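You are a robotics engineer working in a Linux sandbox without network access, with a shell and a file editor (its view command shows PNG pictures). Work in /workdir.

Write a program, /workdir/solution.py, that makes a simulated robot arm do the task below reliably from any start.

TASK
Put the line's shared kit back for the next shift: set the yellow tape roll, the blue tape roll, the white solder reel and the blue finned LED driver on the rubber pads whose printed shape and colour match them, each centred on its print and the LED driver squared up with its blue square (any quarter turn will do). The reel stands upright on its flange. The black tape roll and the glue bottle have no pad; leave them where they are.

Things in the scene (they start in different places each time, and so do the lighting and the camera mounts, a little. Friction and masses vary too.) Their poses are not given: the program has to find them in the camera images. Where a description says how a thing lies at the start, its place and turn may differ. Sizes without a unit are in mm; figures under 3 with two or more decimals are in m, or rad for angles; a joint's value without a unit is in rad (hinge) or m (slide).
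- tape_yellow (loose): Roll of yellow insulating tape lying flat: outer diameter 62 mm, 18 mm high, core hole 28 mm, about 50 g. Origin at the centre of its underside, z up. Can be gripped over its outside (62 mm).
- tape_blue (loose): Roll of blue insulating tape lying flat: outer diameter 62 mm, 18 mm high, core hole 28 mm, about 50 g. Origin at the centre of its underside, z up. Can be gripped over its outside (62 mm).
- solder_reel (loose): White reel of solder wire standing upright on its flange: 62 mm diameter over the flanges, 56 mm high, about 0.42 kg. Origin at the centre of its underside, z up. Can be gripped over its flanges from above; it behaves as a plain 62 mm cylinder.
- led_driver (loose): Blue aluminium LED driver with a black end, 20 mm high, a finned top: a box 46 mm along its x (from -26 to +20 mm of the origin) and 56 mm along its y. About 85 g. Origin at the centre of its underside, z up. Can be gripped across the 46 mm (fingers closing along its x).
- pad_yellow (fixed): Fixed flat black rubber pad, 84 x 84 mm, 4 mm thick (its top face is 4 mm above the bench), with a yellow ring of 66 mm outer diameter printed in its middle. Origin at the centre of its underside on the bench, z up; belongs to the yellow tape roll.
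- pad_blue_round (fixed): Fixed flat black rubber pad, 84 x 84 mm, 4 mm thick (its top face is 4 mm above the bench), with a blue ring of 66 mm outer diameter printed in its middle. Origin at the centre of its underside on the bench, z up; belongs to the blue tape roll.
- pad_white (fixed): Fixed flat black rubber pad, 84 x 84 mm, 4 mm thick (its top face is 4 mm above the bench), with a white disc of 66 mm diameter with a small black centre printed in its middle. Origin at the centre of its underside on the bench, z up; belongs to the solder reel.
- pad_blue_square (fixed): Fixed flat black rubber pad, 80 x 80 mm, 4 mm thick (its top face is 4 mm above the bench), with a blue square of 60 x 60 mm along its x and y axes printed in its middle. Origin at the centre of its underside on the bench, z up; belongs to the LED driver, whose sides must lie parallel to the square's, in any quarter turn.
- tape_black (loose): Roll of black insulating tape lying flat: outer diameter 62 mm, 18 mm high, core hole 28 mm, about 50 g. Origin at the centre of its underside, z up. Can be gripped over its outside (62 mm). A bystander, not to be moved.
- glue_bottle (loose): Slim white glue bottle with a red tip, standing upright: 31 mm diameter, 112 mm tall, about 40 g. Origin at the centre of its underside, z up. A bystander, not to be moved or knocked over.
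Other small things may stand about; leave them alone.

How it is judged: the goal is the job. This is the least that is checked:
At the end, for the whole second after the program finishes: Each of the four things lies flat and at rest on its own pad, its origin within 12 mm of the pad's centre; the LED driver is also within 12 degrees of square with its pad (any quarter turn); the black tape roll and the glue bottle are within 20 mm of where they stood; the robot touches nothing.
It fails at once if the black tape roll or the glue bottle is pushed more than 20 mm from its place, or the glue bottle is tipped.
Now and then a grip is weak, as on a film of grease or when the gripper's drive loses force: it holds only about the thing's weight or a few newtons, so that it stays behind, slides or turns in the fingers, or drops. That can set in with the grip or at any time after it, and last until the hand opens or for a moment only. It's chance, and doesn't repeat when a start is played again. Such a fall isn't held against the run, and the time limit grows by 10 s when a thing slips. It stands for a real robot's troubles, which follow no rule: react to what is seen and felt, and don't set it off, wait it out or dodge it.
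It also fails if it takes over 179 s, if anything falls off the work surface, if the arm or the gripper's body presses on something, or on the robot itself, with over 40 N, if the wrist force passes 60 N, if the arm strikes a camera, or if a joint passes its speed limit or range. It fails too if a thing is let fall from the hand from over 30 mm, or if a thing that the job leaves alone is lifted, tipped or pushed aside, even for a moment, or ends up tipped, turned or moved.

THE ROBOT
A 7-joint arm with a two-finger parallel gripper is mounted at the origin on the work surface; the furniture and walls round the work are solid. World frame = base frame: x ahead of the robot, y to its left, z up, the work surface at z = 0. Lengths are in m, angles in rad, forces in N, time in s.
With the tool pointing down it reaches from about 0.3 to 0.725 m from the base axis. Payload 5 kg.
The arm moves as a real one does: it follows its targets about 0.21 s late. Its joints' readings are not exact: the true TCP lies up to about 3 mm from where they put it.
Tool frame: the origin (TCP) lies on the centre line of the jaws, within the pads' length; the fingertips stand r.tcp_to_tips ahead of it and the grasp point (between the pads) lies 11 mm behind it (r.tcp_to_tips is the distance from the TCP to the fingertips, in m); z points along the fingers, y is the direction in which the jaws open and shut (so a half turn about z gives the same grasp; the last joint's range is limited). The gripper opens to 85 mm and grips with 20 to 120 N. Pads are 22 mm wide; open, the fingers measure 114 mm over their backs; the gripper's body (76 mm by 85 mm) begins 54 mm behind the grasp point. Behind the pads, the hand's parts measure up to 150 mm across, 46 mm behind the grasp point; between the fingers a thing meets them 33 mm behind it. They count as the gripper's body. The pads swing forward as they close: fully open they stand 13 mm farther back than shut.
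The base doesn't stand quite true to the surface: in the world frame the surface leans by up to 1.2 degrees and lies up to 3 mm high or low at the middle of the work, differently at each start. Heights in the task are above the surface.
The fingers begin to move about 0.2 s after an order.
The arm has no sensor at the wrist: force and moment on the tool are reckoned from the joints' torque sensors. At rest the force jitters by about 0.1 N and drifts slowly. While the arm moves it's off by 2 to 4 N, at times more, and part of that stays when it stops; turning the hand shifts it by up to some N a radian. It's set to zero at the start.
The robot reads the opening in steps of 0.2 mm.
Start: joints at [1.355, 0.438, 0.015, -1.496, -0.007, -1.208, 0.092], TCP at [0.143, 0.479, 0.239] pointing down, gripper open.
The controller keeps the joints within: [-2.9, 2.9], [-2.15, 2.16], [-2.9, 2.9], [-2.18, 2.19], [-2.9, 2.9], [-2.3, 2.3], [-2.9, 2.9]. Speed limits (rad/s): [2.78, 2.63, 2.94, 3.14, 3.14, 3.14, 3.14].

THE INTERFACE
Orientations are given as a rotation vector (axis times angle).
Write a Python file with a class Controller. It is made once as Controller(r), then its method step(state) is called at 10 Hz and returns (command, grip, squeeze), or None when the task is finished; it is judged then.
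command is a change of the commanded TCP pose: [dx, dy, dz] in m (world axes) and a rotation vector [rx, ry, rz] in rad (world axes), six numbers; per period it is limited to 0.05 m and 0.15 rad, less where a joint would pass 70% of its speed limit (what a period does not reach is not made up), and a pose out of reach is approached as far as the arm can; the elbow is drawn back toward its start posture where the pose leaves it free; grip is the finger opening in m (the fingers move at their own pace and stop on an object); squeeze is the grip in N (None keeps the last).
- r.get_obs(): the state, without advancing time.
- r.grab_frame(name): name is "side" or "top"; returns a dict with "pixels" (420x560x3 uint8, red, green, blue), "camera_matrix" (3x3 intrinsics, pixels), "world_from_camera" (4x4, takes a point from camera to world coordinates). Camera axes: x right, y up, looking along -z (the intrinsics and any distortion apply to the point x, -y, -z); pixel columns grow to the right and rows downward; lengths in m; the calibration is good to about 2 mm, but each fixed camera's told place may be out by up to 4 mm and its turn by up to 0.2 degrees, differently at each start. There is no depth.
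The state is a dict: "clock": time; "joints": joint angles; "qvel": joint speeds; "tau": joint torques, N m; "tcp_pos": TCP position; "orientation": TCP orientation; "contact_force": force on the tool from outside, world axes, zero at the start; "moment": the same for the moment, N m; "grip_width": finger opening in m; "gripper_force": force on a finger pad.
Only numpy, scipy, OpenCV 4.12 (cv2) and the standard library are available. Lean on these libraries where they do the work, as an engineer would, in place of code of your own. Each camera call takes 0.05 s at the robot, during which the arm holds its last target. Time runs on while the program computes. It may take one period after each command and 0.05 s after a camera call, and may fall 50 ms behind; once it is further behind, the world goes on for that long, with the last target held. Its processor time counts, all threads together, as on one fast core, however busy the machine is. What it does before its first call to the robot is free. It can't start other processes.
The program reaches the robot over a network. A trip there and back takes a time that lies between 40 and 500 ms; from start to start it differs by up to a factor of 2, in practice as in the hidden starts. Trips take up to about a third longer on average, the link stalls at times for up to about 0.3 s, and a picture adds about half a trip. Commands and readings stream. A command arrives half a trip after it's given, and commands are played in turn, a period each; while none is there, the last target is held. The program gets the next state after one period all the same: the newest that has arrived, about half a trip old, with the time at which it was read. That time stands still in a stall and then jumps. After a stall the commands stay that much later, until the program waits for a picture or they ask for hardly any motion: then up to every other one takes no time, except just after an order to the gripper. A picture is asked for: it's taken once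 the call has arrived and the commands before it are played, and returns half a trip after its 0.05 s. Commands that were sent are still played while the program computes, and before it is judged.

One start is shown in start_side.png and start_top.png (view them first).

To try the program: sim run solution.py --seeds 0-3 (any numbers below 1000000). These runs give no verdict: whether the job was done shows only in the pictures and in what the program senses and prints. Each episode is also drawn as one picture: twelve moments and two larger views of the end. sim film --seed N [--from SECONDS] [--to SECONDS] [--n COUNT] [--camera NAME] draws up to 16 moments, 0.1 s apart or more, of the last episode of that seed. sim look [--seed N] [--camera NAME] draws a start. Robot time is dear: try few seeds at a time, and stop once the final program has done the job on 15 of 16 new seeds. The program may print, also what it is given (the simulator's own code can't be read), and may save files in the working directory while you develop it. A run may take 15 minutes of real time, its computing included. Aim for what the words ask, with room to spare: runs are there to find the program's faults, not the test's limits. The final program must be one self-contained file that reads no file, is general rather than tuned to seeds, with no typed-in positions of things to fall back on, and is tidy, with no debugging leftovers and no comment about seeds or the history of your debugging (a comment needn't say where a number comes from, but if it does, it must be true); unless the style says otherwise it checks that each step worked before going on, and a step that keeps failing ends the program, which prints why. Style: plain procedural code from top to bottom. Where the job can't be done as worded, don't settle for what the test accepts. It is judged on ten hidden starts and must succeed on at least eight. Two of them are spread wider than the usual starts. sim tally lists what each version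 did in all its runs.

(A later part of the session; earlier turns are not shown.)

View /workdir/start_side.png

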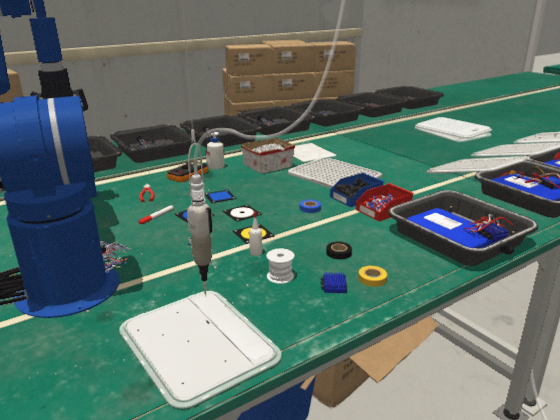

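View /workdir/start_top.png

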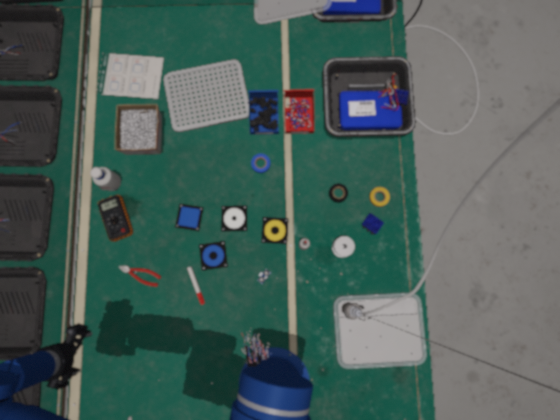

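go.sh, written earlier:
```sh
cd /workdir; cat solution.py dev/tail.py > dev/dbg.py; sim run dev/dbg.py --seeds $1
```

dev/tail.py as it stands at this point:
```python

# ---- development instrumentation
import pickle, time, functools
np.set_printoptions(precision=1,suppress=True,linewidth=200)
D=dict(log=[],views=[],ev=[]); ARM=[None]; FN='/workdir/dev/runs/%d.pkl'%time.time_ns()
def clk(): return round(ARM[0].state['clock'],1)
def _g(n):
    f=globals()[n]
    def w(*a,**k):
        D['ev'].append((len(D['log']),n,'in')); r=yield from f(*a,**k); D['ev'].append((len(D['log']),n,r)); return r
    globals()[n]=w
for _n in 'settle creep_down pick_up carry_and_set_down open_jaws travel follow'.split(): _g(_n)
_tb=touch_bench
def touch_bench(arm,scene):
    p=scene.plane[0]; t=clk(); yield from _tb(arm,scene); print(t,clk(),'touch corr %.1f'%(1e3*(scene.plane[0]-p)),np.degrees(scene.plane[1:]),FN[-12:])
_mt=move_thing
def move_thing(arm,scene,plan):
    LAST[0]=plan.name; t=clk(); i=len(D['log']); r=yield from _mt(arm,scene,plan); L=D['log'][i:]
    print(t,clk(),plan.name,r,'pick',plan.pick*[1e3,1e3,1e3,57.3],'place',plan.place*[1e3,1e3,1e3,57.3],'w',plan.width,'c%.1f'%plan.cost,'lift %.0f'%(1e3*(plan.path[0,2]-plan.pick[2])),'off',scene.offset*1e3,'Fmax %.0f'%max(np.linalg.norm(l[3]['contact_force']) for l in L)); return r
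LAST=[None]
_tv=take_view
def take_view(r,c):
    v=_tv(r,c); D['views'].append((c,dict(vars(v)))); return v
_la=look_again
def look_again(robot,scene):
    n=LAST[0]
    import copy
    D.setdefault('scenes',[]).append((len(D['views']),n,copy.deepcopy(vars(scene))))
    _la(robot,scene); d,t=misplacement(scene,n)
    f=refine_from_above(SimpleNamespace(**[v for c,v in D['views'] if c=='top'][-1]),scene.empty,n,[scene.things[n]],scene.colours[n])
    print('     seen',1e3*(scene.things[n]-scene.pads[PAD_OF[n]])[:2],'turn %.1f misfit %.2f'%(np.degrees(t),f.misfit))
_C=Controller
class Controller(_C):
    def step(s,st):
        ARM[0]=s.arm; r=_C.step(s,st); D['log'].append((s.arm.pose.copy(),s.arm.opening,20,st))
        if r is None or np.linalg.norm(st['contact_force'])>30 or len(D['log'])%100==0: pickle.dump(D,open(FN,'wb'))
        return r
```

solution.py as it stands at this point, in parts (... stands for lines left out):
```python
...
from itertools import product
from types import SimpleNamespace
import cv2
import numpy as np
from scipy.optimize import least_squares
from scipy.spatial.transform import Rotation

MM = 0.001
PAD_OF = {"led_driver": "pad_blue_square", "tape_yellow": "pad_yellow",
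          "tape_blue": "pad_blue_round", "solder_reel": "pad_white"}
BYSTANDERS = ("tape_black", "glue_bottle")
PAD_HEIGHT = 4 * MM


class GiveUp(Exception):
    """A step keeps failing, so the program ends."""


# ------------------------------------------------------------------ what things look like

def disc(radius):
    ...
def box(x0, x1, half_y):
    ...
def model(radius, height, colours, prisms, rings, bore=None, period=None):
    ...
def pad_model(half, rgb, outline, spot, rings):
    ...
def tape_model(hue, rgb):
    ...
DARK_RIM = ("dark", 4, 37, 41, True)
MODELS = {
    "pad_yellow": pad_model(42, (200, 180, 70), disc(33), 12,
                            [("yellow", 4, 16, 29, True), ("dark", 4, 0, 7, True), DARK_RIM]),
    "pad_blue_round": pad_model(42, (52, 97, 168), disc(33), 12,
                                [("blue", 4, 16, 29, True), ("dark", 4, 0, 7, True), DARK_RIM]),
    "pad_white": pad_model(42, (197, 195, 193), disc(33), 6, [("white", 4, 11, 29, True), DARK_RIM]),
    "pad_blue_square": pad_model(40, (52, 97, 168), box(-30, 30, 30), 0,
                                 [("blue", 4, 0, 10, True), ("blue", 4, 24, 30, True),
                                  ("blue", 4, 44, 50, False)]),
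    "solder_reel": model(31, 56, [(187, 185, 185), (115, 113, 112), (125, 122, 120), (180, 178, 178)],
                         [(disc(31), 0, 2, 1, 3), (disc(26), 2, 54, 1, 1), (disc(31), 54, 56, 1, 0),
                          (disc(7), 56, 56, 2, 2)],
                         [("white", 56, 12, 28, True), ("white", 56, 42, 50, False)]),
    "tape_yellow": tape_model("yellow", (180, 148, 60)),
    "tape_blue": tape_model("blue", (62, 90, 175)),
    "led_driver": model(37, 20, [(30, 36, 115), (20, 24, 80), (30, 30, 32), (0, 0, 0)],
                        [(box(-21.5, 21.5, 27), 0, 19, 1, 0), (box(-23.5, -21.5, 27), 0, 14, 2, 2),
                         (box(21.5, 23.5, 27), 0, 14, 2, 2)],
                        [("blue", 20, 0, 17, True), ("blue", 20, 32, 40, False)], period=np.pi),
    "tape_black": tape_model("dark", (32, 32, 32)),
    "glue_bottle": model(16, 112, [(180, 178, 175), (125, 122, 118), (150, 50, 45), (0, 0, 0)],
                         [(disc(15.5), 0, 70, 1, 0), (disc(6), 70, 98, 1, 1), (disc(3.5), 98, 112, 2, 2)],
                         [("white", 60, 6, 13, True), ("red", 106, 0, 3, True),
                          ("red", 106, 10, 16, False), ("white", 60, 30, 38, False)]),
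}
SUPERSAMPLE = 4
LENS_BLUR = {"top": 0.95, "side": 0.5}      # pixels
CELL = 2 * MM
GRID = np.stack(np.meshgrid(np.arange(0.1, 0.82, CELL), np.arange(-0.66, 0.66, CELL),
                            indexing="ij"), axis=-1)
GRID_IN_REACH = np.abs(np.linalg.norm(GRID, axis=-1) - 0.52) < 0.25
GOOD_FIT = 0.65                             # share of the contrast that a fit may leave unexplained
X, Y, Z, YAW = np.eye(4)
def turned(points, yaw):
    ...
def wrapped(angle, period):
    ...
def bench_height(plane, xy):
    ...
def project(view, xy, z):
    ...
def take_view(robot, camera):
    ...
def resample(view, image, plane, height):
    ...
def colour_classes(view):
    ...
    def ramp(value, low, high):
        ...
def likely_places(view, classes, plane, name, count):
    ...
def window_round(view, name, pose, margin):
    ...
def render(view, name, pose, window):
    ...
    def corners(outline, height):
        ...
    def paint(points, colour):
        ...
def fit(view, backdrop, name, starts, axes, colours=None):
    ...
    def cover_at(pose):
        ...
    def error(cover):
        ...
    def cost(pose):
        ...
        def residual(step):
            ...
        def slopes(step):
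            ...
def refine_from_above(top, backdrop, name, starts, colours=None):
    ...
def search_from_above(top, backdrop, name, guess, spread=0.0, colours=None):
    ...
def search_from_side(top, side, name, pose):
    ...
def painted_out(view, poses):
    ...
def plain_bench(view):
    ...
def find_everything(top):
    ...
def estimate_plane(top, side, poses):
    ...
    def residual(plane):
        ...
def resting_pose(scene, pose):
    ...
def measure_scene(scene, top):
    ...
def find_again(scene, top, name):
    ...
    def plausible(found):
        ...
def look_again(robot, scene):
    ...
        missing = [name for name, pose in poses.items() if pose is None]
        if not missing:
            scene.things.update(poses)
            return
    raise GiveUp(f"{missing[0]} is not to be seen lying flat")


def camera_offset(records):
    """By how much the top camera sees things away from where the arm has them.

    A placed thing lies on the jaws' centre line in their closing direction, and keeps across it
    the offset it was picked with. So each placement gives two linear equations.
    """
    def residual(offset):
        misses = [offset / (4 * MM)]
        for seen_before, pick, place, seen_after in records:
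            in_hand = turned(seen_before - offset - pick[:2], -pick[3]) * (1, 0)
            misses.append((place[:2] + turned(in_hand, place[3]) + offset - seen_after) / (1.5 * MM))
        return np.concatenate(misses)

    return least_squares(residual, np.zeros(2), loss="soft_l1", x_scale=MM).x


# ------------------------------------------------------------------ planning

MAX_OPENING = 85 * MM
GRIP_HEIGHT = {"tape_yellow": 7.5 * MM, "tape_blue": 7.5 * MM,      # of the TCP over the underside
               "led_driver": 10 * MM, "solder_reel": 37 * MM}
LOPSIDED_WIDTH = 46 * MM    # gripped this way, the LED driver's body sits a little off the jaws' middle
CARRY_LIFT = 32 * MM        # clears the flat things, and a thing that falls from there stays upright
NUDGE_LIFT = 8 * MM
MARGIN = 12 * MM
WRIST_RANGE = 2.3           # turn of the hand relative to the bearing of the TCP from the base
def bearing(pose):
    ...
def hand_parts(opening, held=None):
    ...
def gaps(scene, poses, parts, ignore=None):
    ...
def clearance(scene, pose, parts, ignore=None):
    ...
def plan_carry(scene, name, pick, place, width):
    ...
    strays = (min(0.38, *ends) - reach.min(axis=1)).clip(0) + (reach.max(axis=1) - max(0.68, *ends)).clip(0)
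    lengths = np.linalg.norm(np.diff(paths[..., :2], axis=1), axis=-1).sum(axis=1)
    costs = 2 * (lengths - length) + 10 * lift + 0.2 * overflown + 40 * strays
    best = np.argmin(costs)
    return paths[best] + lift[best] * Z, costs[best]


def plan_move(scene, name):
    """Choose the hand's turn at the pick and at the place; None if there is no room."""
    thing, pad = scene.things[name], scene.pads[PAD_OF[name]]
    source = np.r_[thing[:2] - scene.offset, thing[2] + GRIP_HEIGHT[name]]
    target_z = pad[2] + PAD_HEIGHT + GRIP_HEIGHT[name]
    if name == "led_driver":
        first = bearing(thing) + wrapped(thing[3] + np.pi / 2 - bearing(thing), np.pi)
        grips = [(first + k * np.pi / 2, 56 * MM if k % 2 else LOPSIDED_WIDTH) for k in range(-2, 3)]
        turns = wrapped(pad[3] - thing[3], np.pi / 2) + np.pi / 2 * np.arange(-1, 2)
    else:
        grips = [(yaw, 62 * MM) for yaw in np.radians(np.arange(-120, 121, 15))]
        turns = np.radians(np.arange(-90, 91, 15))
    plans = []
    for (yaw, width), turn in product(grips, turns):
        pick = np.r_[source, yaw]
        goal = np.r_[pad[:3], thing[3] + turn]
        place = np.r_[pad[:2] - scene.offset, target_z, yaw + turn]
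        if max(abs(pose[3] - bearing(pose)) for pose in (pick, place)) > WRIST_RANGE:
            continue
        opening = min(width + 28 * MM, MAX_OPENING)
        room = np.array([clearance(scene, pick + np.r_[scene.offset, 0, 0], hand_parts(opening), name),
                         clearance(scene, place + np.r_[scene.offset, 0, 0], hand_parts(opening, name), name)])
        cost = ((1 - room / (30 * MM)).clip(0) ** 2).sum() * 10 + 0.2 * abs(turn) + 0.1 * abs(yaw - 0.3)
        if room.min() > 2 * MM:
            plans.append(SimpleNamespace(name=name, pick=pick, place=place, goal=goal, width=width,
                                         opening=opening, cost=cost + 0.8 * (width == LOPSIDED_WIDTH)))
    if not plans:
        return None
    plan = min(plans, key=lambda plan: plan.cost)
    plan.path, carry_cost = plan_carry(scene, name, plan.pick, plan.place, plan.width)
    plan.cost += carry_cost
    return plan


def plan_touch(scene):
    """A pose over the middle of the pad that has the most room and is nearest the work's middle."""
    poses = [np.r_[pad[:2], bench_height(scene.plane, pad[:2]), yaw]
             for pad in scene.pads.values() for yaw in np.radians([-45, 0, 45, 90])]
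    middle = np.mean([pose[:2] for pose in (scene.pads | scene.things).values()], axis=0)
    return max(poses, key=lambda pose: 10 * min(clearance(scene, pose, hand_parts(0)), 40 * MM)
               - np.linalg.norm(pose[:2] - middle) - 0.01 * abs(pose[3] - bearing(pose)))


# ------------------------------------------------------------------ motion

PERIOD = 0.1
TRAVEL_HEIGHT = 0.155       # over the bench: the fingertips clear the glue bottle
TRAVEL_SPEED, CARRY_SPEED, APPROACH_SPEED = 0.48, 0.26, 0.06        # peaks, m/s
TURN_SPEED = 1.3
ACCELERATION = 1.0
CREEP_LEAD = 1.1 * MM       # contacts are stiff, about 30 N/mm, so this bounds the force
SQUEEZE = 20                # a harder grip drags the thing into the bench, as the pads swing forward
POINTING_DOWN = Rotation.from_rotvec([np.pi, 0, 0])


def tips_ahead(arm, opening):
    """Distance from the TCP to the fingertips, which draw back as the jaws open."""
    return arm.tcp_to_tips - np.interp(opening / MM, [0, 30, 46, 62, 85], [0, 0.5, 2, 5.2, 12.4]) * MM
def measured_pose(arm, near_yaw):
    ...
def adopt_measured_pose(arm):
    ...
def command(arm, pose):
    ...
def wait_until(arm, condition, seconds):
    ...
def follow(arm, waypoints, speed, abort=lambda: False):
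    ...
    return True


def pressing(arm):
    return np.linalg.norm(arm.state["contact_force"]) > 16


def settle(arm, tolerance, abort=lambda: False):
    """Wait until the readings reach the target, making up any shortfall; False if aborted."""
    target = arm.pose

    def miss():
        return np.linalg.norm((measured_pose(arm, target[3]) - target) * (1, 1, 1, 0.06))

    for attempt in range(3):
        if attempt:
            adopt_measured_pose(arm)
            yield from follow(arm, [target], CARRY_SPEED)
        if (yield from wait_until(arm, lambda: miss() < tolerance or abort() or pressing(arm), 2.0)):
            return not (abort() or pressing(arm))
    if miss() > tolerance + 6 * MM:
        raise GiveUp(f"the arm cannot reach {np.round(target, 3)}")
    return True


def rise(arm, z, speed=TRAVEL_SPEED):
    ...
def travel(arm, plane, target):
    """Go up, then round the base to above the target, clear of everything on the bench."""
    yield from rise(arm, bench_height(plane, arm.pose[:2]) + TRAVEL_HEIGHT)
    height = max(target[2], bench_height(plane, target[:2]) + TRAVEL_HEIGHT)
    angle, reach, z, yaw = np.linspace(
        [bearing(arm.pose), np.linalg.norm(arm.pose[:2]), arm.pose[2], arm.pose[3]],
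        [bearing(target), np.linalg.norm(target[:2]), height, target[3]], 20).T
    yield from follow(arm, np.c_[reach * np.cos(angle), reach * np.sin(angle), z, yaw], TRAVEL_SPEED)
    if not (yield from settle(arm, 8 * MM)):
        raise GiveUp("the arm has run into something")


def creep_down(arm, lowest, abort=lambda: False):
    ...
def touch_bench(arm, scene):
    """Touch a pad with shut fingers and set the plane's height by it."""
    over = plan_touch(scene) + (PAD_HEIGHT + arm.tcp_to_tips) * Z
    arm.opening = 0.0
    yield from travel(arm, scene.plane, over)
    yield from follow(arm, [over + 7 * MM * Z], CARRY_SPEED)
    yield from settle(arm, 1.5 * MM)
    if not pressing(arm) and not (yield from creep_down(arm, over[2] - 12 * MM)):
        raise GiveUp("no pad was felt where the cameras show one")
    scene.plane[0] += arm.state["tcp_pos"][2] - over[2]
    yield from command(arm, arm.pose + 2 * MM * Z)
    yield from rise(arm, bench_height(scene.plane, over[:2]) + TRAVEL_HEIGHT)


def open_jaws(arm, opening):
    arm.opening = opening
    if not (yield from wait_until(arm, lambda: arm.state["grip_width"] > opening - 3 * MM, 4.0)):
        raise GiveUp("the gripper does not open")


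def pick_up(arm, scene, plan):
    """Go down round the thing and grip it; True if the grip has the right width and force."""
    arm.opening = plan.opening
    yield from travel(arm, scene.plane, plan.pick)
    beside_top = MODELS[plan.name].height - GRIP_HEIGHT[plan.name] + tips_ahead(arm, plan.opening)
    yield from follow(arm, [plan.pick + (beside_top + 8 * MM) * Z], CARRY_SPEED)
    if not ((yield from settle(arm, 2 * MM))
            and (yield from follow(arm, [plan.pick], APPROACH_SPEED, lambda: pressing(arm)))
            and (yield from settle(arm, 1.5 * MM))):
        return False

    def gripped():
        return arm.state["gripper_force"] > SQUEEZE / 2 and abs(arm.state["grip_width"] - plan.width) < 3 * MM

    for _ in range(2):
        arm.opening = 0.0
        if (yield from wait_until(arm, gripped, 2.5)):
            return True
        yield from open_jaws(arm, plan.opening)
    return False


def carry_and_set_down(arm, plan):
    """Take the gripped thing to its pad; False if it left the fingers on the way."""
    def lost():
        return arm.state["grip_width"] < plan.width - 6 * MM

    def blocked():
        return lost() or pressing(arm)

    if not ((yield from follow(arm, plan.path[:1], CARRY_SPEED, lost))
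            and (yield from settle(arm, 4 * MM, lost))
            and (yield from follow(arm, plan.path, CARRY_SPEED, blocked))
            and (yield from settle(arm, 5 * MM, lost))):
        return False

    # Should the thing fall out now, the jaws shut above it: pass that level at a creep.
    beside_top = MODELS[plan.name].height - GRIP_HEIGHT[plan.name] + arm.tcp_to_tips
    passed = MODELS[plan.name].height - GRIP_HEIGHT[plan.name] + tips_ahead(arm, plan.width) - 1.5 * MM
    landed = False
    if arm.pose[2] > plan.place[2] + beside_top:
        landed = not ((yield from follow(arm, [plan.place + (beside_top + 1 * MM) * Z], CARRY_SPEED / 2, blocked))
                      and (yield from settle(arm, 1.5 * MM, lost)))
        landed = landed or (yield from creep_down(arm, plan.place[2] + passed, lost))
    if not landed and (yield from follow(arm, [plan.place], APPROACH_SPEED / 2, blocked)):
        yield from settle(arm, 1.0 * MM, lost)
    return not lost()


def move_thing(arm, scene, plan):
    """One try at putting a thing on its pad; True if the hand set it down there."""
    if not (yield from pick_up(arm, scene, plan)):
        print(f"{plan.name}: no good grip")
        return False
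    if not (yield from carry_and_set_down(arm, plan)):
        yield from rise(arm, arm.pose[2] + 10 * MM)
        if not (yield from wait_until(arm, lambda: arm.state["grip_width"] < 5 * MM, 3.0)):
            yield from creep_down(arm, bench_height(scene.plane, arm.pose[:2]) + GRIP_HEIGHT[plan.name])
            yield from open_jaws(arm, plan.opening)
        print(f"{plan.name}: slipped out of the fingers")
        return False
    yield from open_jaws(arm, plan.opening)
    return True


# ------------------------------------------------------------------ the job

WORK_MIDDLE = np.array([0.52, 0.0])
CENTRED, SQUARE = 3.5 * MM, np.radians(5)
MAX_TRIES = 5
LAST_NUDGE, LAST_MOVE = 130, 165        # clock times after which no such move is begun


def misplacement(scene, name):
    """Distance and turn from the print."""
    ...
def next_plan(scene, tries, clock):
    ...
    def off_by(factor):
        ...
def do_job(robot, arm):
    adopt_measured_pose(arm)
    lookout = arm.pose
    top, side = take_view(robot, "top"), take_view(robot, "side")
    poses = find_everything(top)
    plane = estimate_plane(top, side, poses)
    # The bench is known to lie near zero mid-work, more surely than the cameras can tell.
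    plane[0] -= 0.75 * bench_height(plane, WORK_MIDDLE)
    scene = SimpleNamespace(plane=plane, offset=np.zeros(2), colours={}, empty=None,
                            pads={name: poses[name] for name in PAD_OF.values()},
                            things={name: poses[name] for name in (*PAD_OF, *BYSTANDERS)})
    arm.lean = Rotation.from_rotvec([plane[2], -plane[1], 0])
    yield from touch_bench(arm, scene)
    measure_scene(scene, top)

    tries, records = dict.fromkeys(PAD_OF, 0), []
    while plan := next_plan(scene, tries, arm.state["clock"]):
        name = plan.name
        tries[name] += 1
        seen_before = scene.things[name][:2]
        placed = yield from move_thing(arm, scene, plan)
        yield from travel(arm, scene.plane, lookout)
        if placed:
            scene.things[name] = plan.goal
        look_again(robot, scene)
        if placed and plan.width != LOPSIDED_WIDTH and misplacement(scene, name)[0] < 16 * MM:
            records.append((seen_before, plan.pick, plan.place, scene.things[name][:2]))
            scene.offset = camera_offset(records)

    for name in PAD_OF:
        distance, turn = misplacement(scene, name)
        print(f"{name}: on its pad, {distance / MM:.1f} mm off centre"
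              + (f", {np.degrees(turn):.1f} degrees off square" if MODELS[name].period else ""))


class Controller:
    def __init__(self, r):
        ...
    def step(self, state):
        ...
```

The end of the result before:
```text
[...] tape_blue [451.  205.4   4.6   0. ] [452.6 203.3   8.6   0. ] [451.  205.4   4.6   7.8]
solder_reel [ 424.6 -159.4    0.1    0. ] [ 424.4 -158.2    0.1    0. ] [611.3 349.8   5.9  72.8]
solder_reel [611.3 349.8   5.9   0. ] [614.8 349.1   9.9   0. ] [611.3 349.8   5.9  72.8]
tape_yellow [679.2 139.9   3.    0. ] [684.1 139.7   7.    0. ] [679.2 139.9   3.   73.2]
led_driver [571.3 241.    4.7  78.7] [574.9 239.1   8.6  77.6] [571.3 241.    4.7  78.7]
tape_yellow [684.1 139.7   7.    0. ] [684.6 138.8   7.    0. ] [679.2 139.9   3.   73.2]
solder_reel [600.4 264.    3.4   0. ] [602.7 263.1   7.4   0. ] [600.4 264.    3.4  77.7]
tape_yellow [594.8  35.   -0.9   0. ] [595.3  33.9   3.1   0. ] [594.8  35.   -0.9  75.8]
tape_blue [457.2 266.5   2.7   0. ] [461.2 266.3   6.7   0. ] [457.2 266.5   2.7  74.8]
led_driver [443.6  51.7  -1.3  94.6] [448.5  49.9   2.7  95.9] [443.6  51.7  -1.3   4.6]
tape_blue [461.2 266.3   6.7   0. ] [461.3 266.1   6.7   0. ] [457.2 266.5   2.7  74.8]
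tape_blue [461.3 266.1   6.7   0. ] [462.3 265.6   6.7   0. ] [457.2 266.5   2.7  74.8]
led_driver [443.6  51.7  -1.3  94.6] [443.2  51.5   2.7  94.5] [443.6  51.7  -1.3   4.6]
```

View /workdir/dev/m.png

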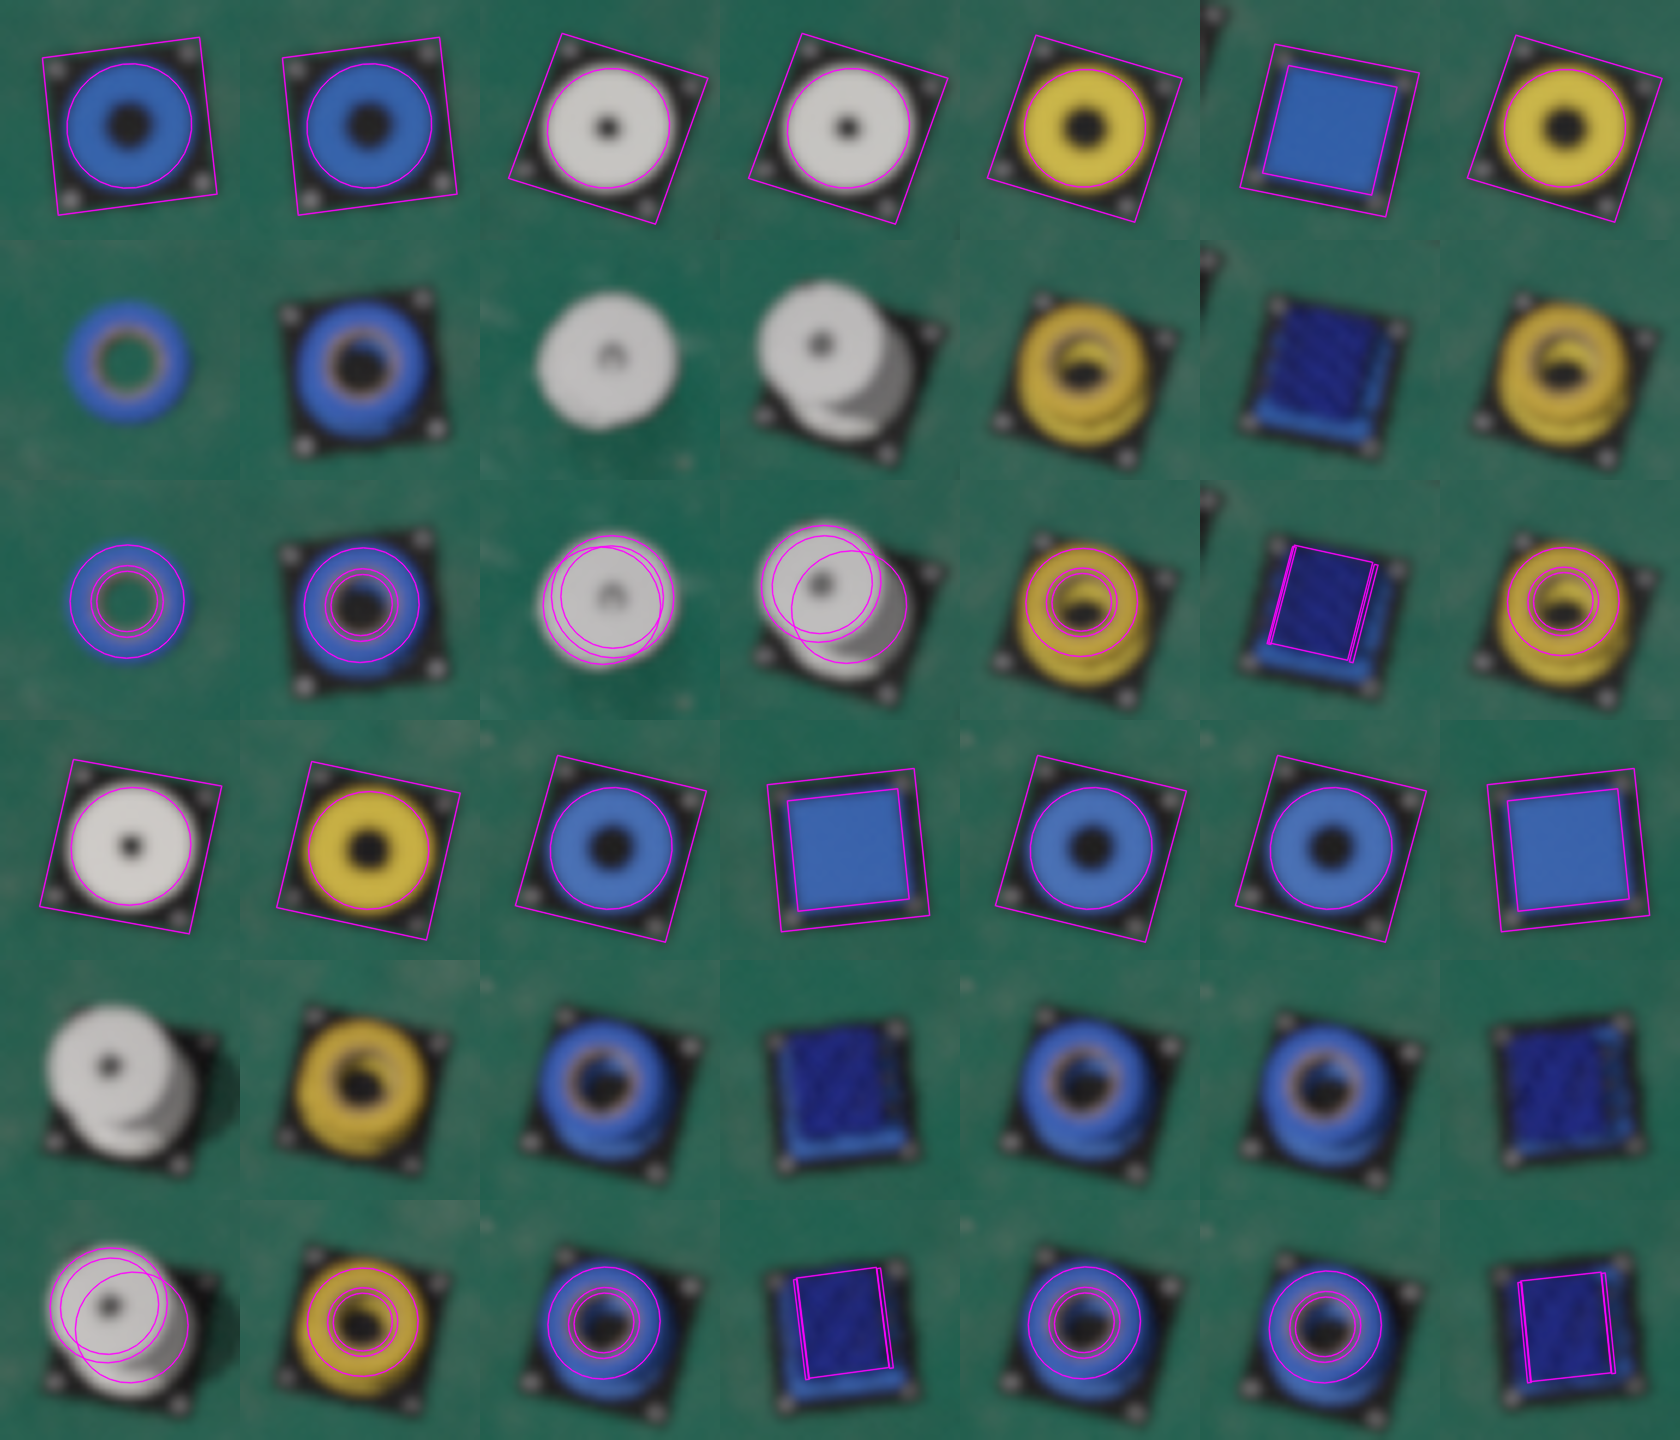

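```bash
cd /workdir; cat > dev/ed.py <<'E'
class Ed:
    def __init__(s,f): s.f=f; s.s=open(f).read()
    def rep(s,a,b):
        assert a in s.s,a
        s.s=s.s.replace(a,b)
    def cut(s,a,b,new=''):
        i=s.s.index(a); j=s.s.index(b,i); s.s=s.s[:i]+new+s.s[j:]
    def save(s): open(s.f,'w').write(s.s)
E
python3 - <<'E'
import sys; sys.path.insert(0,'dev')
from ed import Ed
e=Ed('solution.py')
e.cut("def camera_offset","# ------------------------------------------------------------------ planning",'''def camera_offset(error, xy):
    """How far from the arm's own coordinates the top camera sees a point, given its error terms."""
    shift_x, shift_y, turn, stretch = error
    dx, dy = xy - WORK_MIDDLE
    return np.array([shift_x - turn * dy + stretch * dx, shift_y + turn * dx + stretch * dy])


def learn_camera_error(records):
    """The error terms that best explain where things were seen after being placed.

    A placed thing lies on the jaws' centre line in their closing direction, and keeps across it
    the offset it was picked with. So each placement gives two linear equations.
    """
    usual = np.array([4 * MM, 4 * MM, 0.006, 0.003])

    def residual(error):
        misses = [error / usual]
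        for before, pick, place, after in records:
            in_hand = turned(before - camera_offset(error, before) - pick[:2], -pick[3]) * (1, 0)
            expected = place[:2] + turned(in_hand, place[3]) + camera_offset(error, after)
            misses.append((expected - after) / MM)
        return np.concatenate(misses)

    return least_squares(residual, np.zeros(4), loss="soft_l1", f_scale=1.5, x_scale=usual).x


''')
e.rep("WORK_MIDDLE = np.array([0.52, 0.0])\n","")
e.rep("PAD_HEIGHT = 4 * MM\n","PAD_HEIGHT = 4 * MM\nWORK_MIDDLE = np.array([0.52, 0.0])     # middle of the arm's reach, straight ahead\n")
e.cut("def plan_move","def plan_touch",'''def plan_move(scene, name):
    """Choose the hand's turn at the pick and at the place, and the path; None if there is no room."""
    thing, pad = scene.things[name], scene.pads[PAD_OF[name]]
    if name == "led_driver":
        across_x = bearing(thing) + wrapped(thing[3] + np.pi / 2 - bearing(thing), np.pi)
        grips = [(across_x + k * np.pi / 2, 56 * MM if k % 2 else LOPSIDED_WIDTH) for k in range(-2, 3)]
        turns = wrapped(pad[3] - thing[3], np.pi / 2) + np.pi / 2 * np.arange(-1, 2)
    else:
        grips = [(yaw, 62 * MM) for yaw in np.radians(np.arange(-120, 121, 15))]
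        turns = np.radians(np.arange(-90, 91, 15))
    plans = []
    for (yaw, width), turn in product(grips, turns):
        pick = np.r_[thing[:2], thing[2] + GRIP_HEIGHT[name], yaw]
        place = np.r_[pad[:2], pad[2] + PAD_HEIGHT + GRIP_HEIGHT[name], yaw + turn]
        if max(abs(pose[3] - bearing(pose)) for pose in (pick, place)) > WRIST_RANGE:
            continue
        opening = min(width + 28 * MM, MAX_OPENING)
        room = np.array([clearance(scene, pick, hand_parts(opening), name),
                         clearance(scene, place, hand_parts(opening, name), name)])
        cost = (10 * ((1 - room / (30 * MM)).clip(0) ** 2).sum() + 0.8 * (width == LOPSIDED_WIDTH)
                + 0.2 * abs(turn) + 0.1 * abs(yaw - 0.3))
        if room.min() > 2 * MM:
            plans.append(SimpleNamespace(name=name, pick=pick, place=place, width=width, opening=opening,
                                         goal=np.r_[pad[:3], thing[3] + turn], cost=cost))
    if not plans:
        return None
    plan = min(plans, key=lambda plan: plan.cost)
    plan.path, carry_cost = plan_carry(scene, name, plan.pick, plan.place, plan.width)
    plan.cost += carry_cost
    for pose in (plan.pick, plan.place, *plan.path):
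        pose[:2] -= camera_offset(scene.camera_error, pose[:2])
    return plan


''')
e.rep("offset=np.zeros(2)","camera_error=np.zeros(4)")
e.rep("scene.offset = camera_offset(records)","scene.camera_error = learn_camera_error(records)")
e.rep("TRAVEL_HEIGHT = 0.155       # over the bench: the fingertips clear the glue bottle","TRAVEL_HEIGHT = 0.165       # over the bench: the hand and what it holds clear the glue bottle")
e.cut("def settle","def rise",'''def settle(arm, tolerance, abort):
    """Wait until the readings reach the target, making up any shortfall; False if aborted."""
    target = arm.pose

    def miss():
        return np.linalg.norm((measured_pose(arm, target[3]) - target) * (1, 1, 1, 0.06))

    for attempt in range(3):
        if attempt:
            if pressing(arm):
                return False
            adopt_measured_pose(arm)
            yield from follow(arm, [target], CARRY_SPEED)
        if (yield from wait_until(arm, lambda: miss() < tolerance or abort(), 2.0)):
            return not abort()
    if miss() > tolerance + 6 * MM:
        raise GiveUp(f"the arm cannot reach {np.round(target, 3)}")
    return True


def move(arm, waypoints, speed, tolerance, abort=lambda: False):
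    """Follow the waypoints and wait for the arm to arrive; False if aborted."""
    return (yield from follow(arm, waypoints, speed, abort)) and (yield from settle(arm, tolerance, abort))


''')
e.rep('''    yield from follow(arm, np.c_[reach * np.cos(angle), reach * np.sin(angle), z, yaw], TRAVEL_SPEED)
    if not (yield from settle(arm, 8 * MM)):
''','''    path = np.c_[reach * np.cos(angle), reach * np.sin(angle), z, yaw]
    if not (yield from move(arm, path, TRAVEL_SPEED, 8 * MM)):
''')
e.rep('''    yield from follow(arm, [over + 7 * MM * Z], CARRY_SPEED)
    yield from settle(arm, 1.5 * MM)
    if not pressing(arm) and not (yield from creep_down(arm, over[2] - 12 * MM)):
''','''    free = yield from move(arm, [over + 7 * MM * Z], CARRY_SPEED, 1.5 * MM, lambda: pressing(arm))
    if not (free and (yield from creep_down(arm, over[2] - 12 * MM))):
''')
e.cut("def pick_up","# ------------------------------------------------------------------ the job",'''def pick_up(arm, scene, plan):
    """Go down round the thing and grip it; True if the grip has the right width and force."""
    def gripped():
        return arm.state["gripper_force"] > SQUEEZE / 4 and abs(arm.state["grip_width"] - plan.width) < 4 * MM

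    arm.opening = plan.opening
    yield from travel(arm, scene.plane, plan.pick)
    tips_at_top = MODELS[plan.name].height - GRIP_HEIGHT[plan.name] + tips_ahead(arm, plan.opening)
    for height, speed in ((tips_at_top + 8 * MM, CARRY_SPEED), (-1.5 * MM, APPROACH_SPEED)):
        if not (yield from move(arm, [plan.pick + height * Z], speed, 2 * MM, lambda: pressing(arm))):
            return False
    # The pads swing forward as they close and would drag the thing into the bench: rise meanwhile.
    for gap in (12, 5, 4, 3, 2, 1, 0, -1, -2, -3):
        arm.opening = plan.width + gap * MM
        yield from command(arm, arm.pose + 0.3 * MM * Z)
    arm.opening = 0.0
    return (yield from wait_until(arm, gripped, 2.0))


def carry_and_set_down(arm, plan):
    """Take the gripped thing to its pad; False if the grip changed or the way was blocked."""
    def slipped():
        return arm.state["grip_width"] < plan.width - 7 * MM

    def trouble():
        return slipped() or pressing(arm)

    if not ((yield from move(arm, plan.path[:1], CARRY_SPEED, 3 * MM, slipped))
            and (yield from move(arm, plan.path, CARRY_SPEED, 5 * MM, trouble))):
        return False
    # Should the thing fall out now, the jaws would shut above it: pass that level at a creep.
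    top = plan.place + (MODELS[plan.name].height - GRIP_HEIGHT[plan.name]) * Z
    free = True
    if arm.pose[2] > top[2] + arm.tcp_to_tips:
        free = ((yield from move(arm, [top + (arm.tcp_to_tips + MM) * Z], CARRY_SPEED / 2, 1.5 * MM, trouble))
                and not (yield from creep_down(arm, top[2] + tips_ahead(arm, plan.width) - MM, slipped)))
    if free:
        yield from move(arm, [plan.place], APPROACH_SPEED / 2, 1.5 * MM, trouble)
    return not slipped()


def move_thing(arm, scene, plan):
    """One try at putting a thing on its pad; True if all went as planned."""
    if not (yield from pick_up(arm, scene, plan)):
        print(f"{plan.name}: no good grip")
        yield from open_jaws(arm, plan.opening)
        return False
    if (yield from carry_and_set_down(arm, plan)):
        yield from open_jaws(arm, plan.opening)
        return True
    yield from rise(arm, arm.pose[2] + 15 * MM)
    if (yield from wait_until(arm, lambda: arm.state["grip_width"] < 5 * MM, 2.0)):
        print(f"{plan.name}: slipped out of the fingers")
        return False
    print(f"{plan.name}: held askew or blocked, setting it down by feel")
    yield from travel(arm, scene.plane, plan.place)
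    yield from move(arm, [plan.place + 35 * MM * Z], APPROACH_SPEED, 1.5 * MM, lambda: pressing(arm))
    if not pressing(arm):
        yield from creep_down(arm, plan.place[2])
    yield from open_jaws(arm, plan.opening)
    return False


''')
e.rep("SQUEEZE = 20                # a harder grip drags the thing into the bench, as the pads swing forward","SQUEEZE = 20                # light, so that a thing that lands early slides in the fingers")
e.save()
e=Ed('dev/tail.py')
e.rep("scene.offset*1e3","scene.camera_error*1e3")
e.rep("'Fmax %.0f'%max(np.linalg.norm(l[3]['contact_force']) for l in L))","'Fmax %.0f @%.1f'%max((np.linalg.norm(l[3]['contact_force']),l[3]['clock']) for l in L))")
e.save()
E
sh dev/go.sh 3-5
```

```text
seed 3: ran (102.95 s, 1.97 s of it while the program computed)
  peaks (forces smoothed over 0.04 s; joint_speed as a share of its limit): {'wrist_N': 49.27, 'joint_speed': 0.31}
  printed:
    0.0 12.5 touch corr -2.3 [1.1 0. ] 15831328.pkl
    12.5 28.7 solder_reel True pick [521.8 -94.6  33.7  15. ] place [537.5 344.4  38.3  15. ] w 0.062 c0.3 lift 32 off [0. 0. 0. 0.] Fmax 30 @28.4
         seen [ 2.9 -3.5] turn 0.0 misfit 0.19
    31.6 47.4 tape_blue True pick [ 390.9 -194.8    1.7   15. ] place [391.9 179.5   5.9  15. ] w 0.062 c0.3 lift 32 off [ 0.8 -3.3 -4.2 -0.3] Fmax 50 @46.8
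         seen [-0.8 -2.4] turn 0.0 misfit 0.49
    50.3 68.3 tape_yellow True pick [ 381.6 -433.5    1.3   15. ] place [507.5  50.5   8.   15. ] w 0.062 c0.3 lift 32 off [ 1.  -4.5 -2.   0.6] Fmax 46 @67.9
         seen [-1.1 -0.8] turn 0.0 misfit 0.41
    71.5 86.3 led_driver True pick [662.1 -47.3   9.4  -6.4] place [530.2 205.5  11.1  15.8] w 0.056 c0.4 lift 32 off [ 1.  -4.7 -0.8  0.3] Fmax 26 @85.7
         seen [ 1.9 -0.7] turn 1.0 misfit 0.19
    89.5 98.3 solder_reel True pick [537.5 345.6  38.3  15. ] place [534.6 349.2  38.3  15. ] w 0.062 c0.0 lift 8 off [ 2.2 -4.3 -1.9 -1.1] Fmax 9 @96.5
         seen [-1.2  1.1] turn 0.0 misfit 0.15
    led_driver: on its pad, 2.0 mm off centre, 1.5 degrees off square
    tape_yellow: on its pad, 1.4 mm off centre
    tape_blue: on its pad, 2.5 mm off centre
    solder_reel: on its pad, 1.7 mm off centre
seed 4: ran (86.93 s, 1.59 s of it while the program computed)
  peaks (forces smoothed over 0.04 s; joint_speed as a share of its limit): {'wrist_N': 27.8, 'joint_speed': 0.29}
  printed:
    0.0 10.1 touch corr 1.1 [-0.5 -0.1] 44876918.pkl
    10.1 24.4 solder_reel True pick [ 580.9 -116.6   38.3   15. ] place [573.3 268.4  41.4  15. ] w 0.062 c0.4 lift 32 off [0. 0. 0. 0.] Fmax 20 @15.2
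         seen [2.7 0.5] turn 0.0 misfit 0.13
    27.4 42.3 tape_yellow True pick [ 570.6 -217.4    9.2   15. ] place [518.1   1.3  13.1  15. ] w 0.062 c0.3 lift 32 off [-0.1  0.4 -6.2  0.4] Fmax 18 @42.0
         seen [-1.6 -0.2] turn 0.0 misfit 0.62
    45.7 62.1 tape_blue True pick [ 503.5 -317.3   10.    15. ] place [498.4 143.4  12.9  15. ] w 0.062 c0.7 lift 32 off [-0.1  0.4 -4.5  0.4] Fmax 5 @55.6
         seen [ 0.4 -1.5] turn 0.0 misfit 0.42
    65.2 81.8 led_driver True pick [ 343.3 -415.7   14.1   16.9] place [667.7 119.6  14.   -4.5] w 0.056 c0.8 lift 32 off [ 0.  -0.  -4.6  0.3] Fmax 6 @78.4
         seen [ 0.2 -3.1] turn 1.5 misfit 0.20
    led_driver: on its pad, 3.1 mm off centre, 1.5 degrees off square
    tape_yellow: on its pad, 1.7 mm off centre
    tape_blue: on its pad, 1.5 mm off centre
    solder_reel: on its pad, 2.8 mm off centre
seed 5: ran (107.97 s, 1.97 s of it while the program computed)
  peaks (forces smoothed over 0.04 s; joint_speed as a share of its limit): {'wrist_N': 46.73, 'joint_speed': 0.37}
  printed:
    0.0 13.5 touch corr -3.3 [0.3 1.1] 15971330.pkl
    13.5 31.4 tape_yellow True pick [ 466.2 -426.3   -3.8   15. ] place [541.2 307.4  15.2  15. ] w 0.062 c0.4 lift 32 off [0. 0. 0. 0.] Fmax 19 @19.8
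         seen [ 6.7 -2. ] turn 0.0 misfit 0.28
    34.4 51.7 tape_blue True pick [ 346.7 -317.    -2.2   15. ] place [666.4  26.6  10.   15. ] w 0.062 c0.5 lift 32 off [ 0.6 -2.6 -8.3  0.1] Fmax 5 @44.7
         seen [-2.6  0.2] turn 0.0 misfit 0.37
    55.4 73.1 solder_reel True pick [ 660.7 -186.6   31.3   15. ] place [508.8 155.2  41.4  15. ] w 0.062 c0.8 lift 32 off [ 0.4 -1.7 -8.8 -2.9] Fmax 7 @71.6
         seen [0.6 0.7] turn 0.0 misfit 0.17
    76.1 91.2 led_driver True pick [532.7 -94.1   5.6  79.6] place [393.7 262.6  16.1 101.7] w 0.056 c1.0 lift 32 off [ 0.4 -1.4 -9.6 -3.7] Fmax 47 @90.9
         seen [ 0. -0.] turn 0.0 misfit 0.18
    94.1 103.0 tape_yellow True pick [544.7 308.2  15.1  15. ] place [537.9 310.1  15.2  15. ] w 0.062 c0.0 lift 8 off [ 0.4 -1.4 -9.6 -3.7] Fmax 29 @102.7
         seen [-2.6  1.3] turn 0.0 misfit 0.37
    led_driver: on its pad, 0.2 mm off centre, 0.2 degrees off square
    tape_yellow: on its pad, 3.0 mm off centre
    tape_blue: on its pad, 2.7 mm off centre
    solder_reel: on its pad, 0.9 mm off centre
seed 3 drawn, picture: /workdir/pics/film_22_3.png
seed 4 drawn, picture: /workdir/pics/film_22_4.png
seed 5 drawn, picture: /workdir/pics/film_22_5.png
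3 run
```

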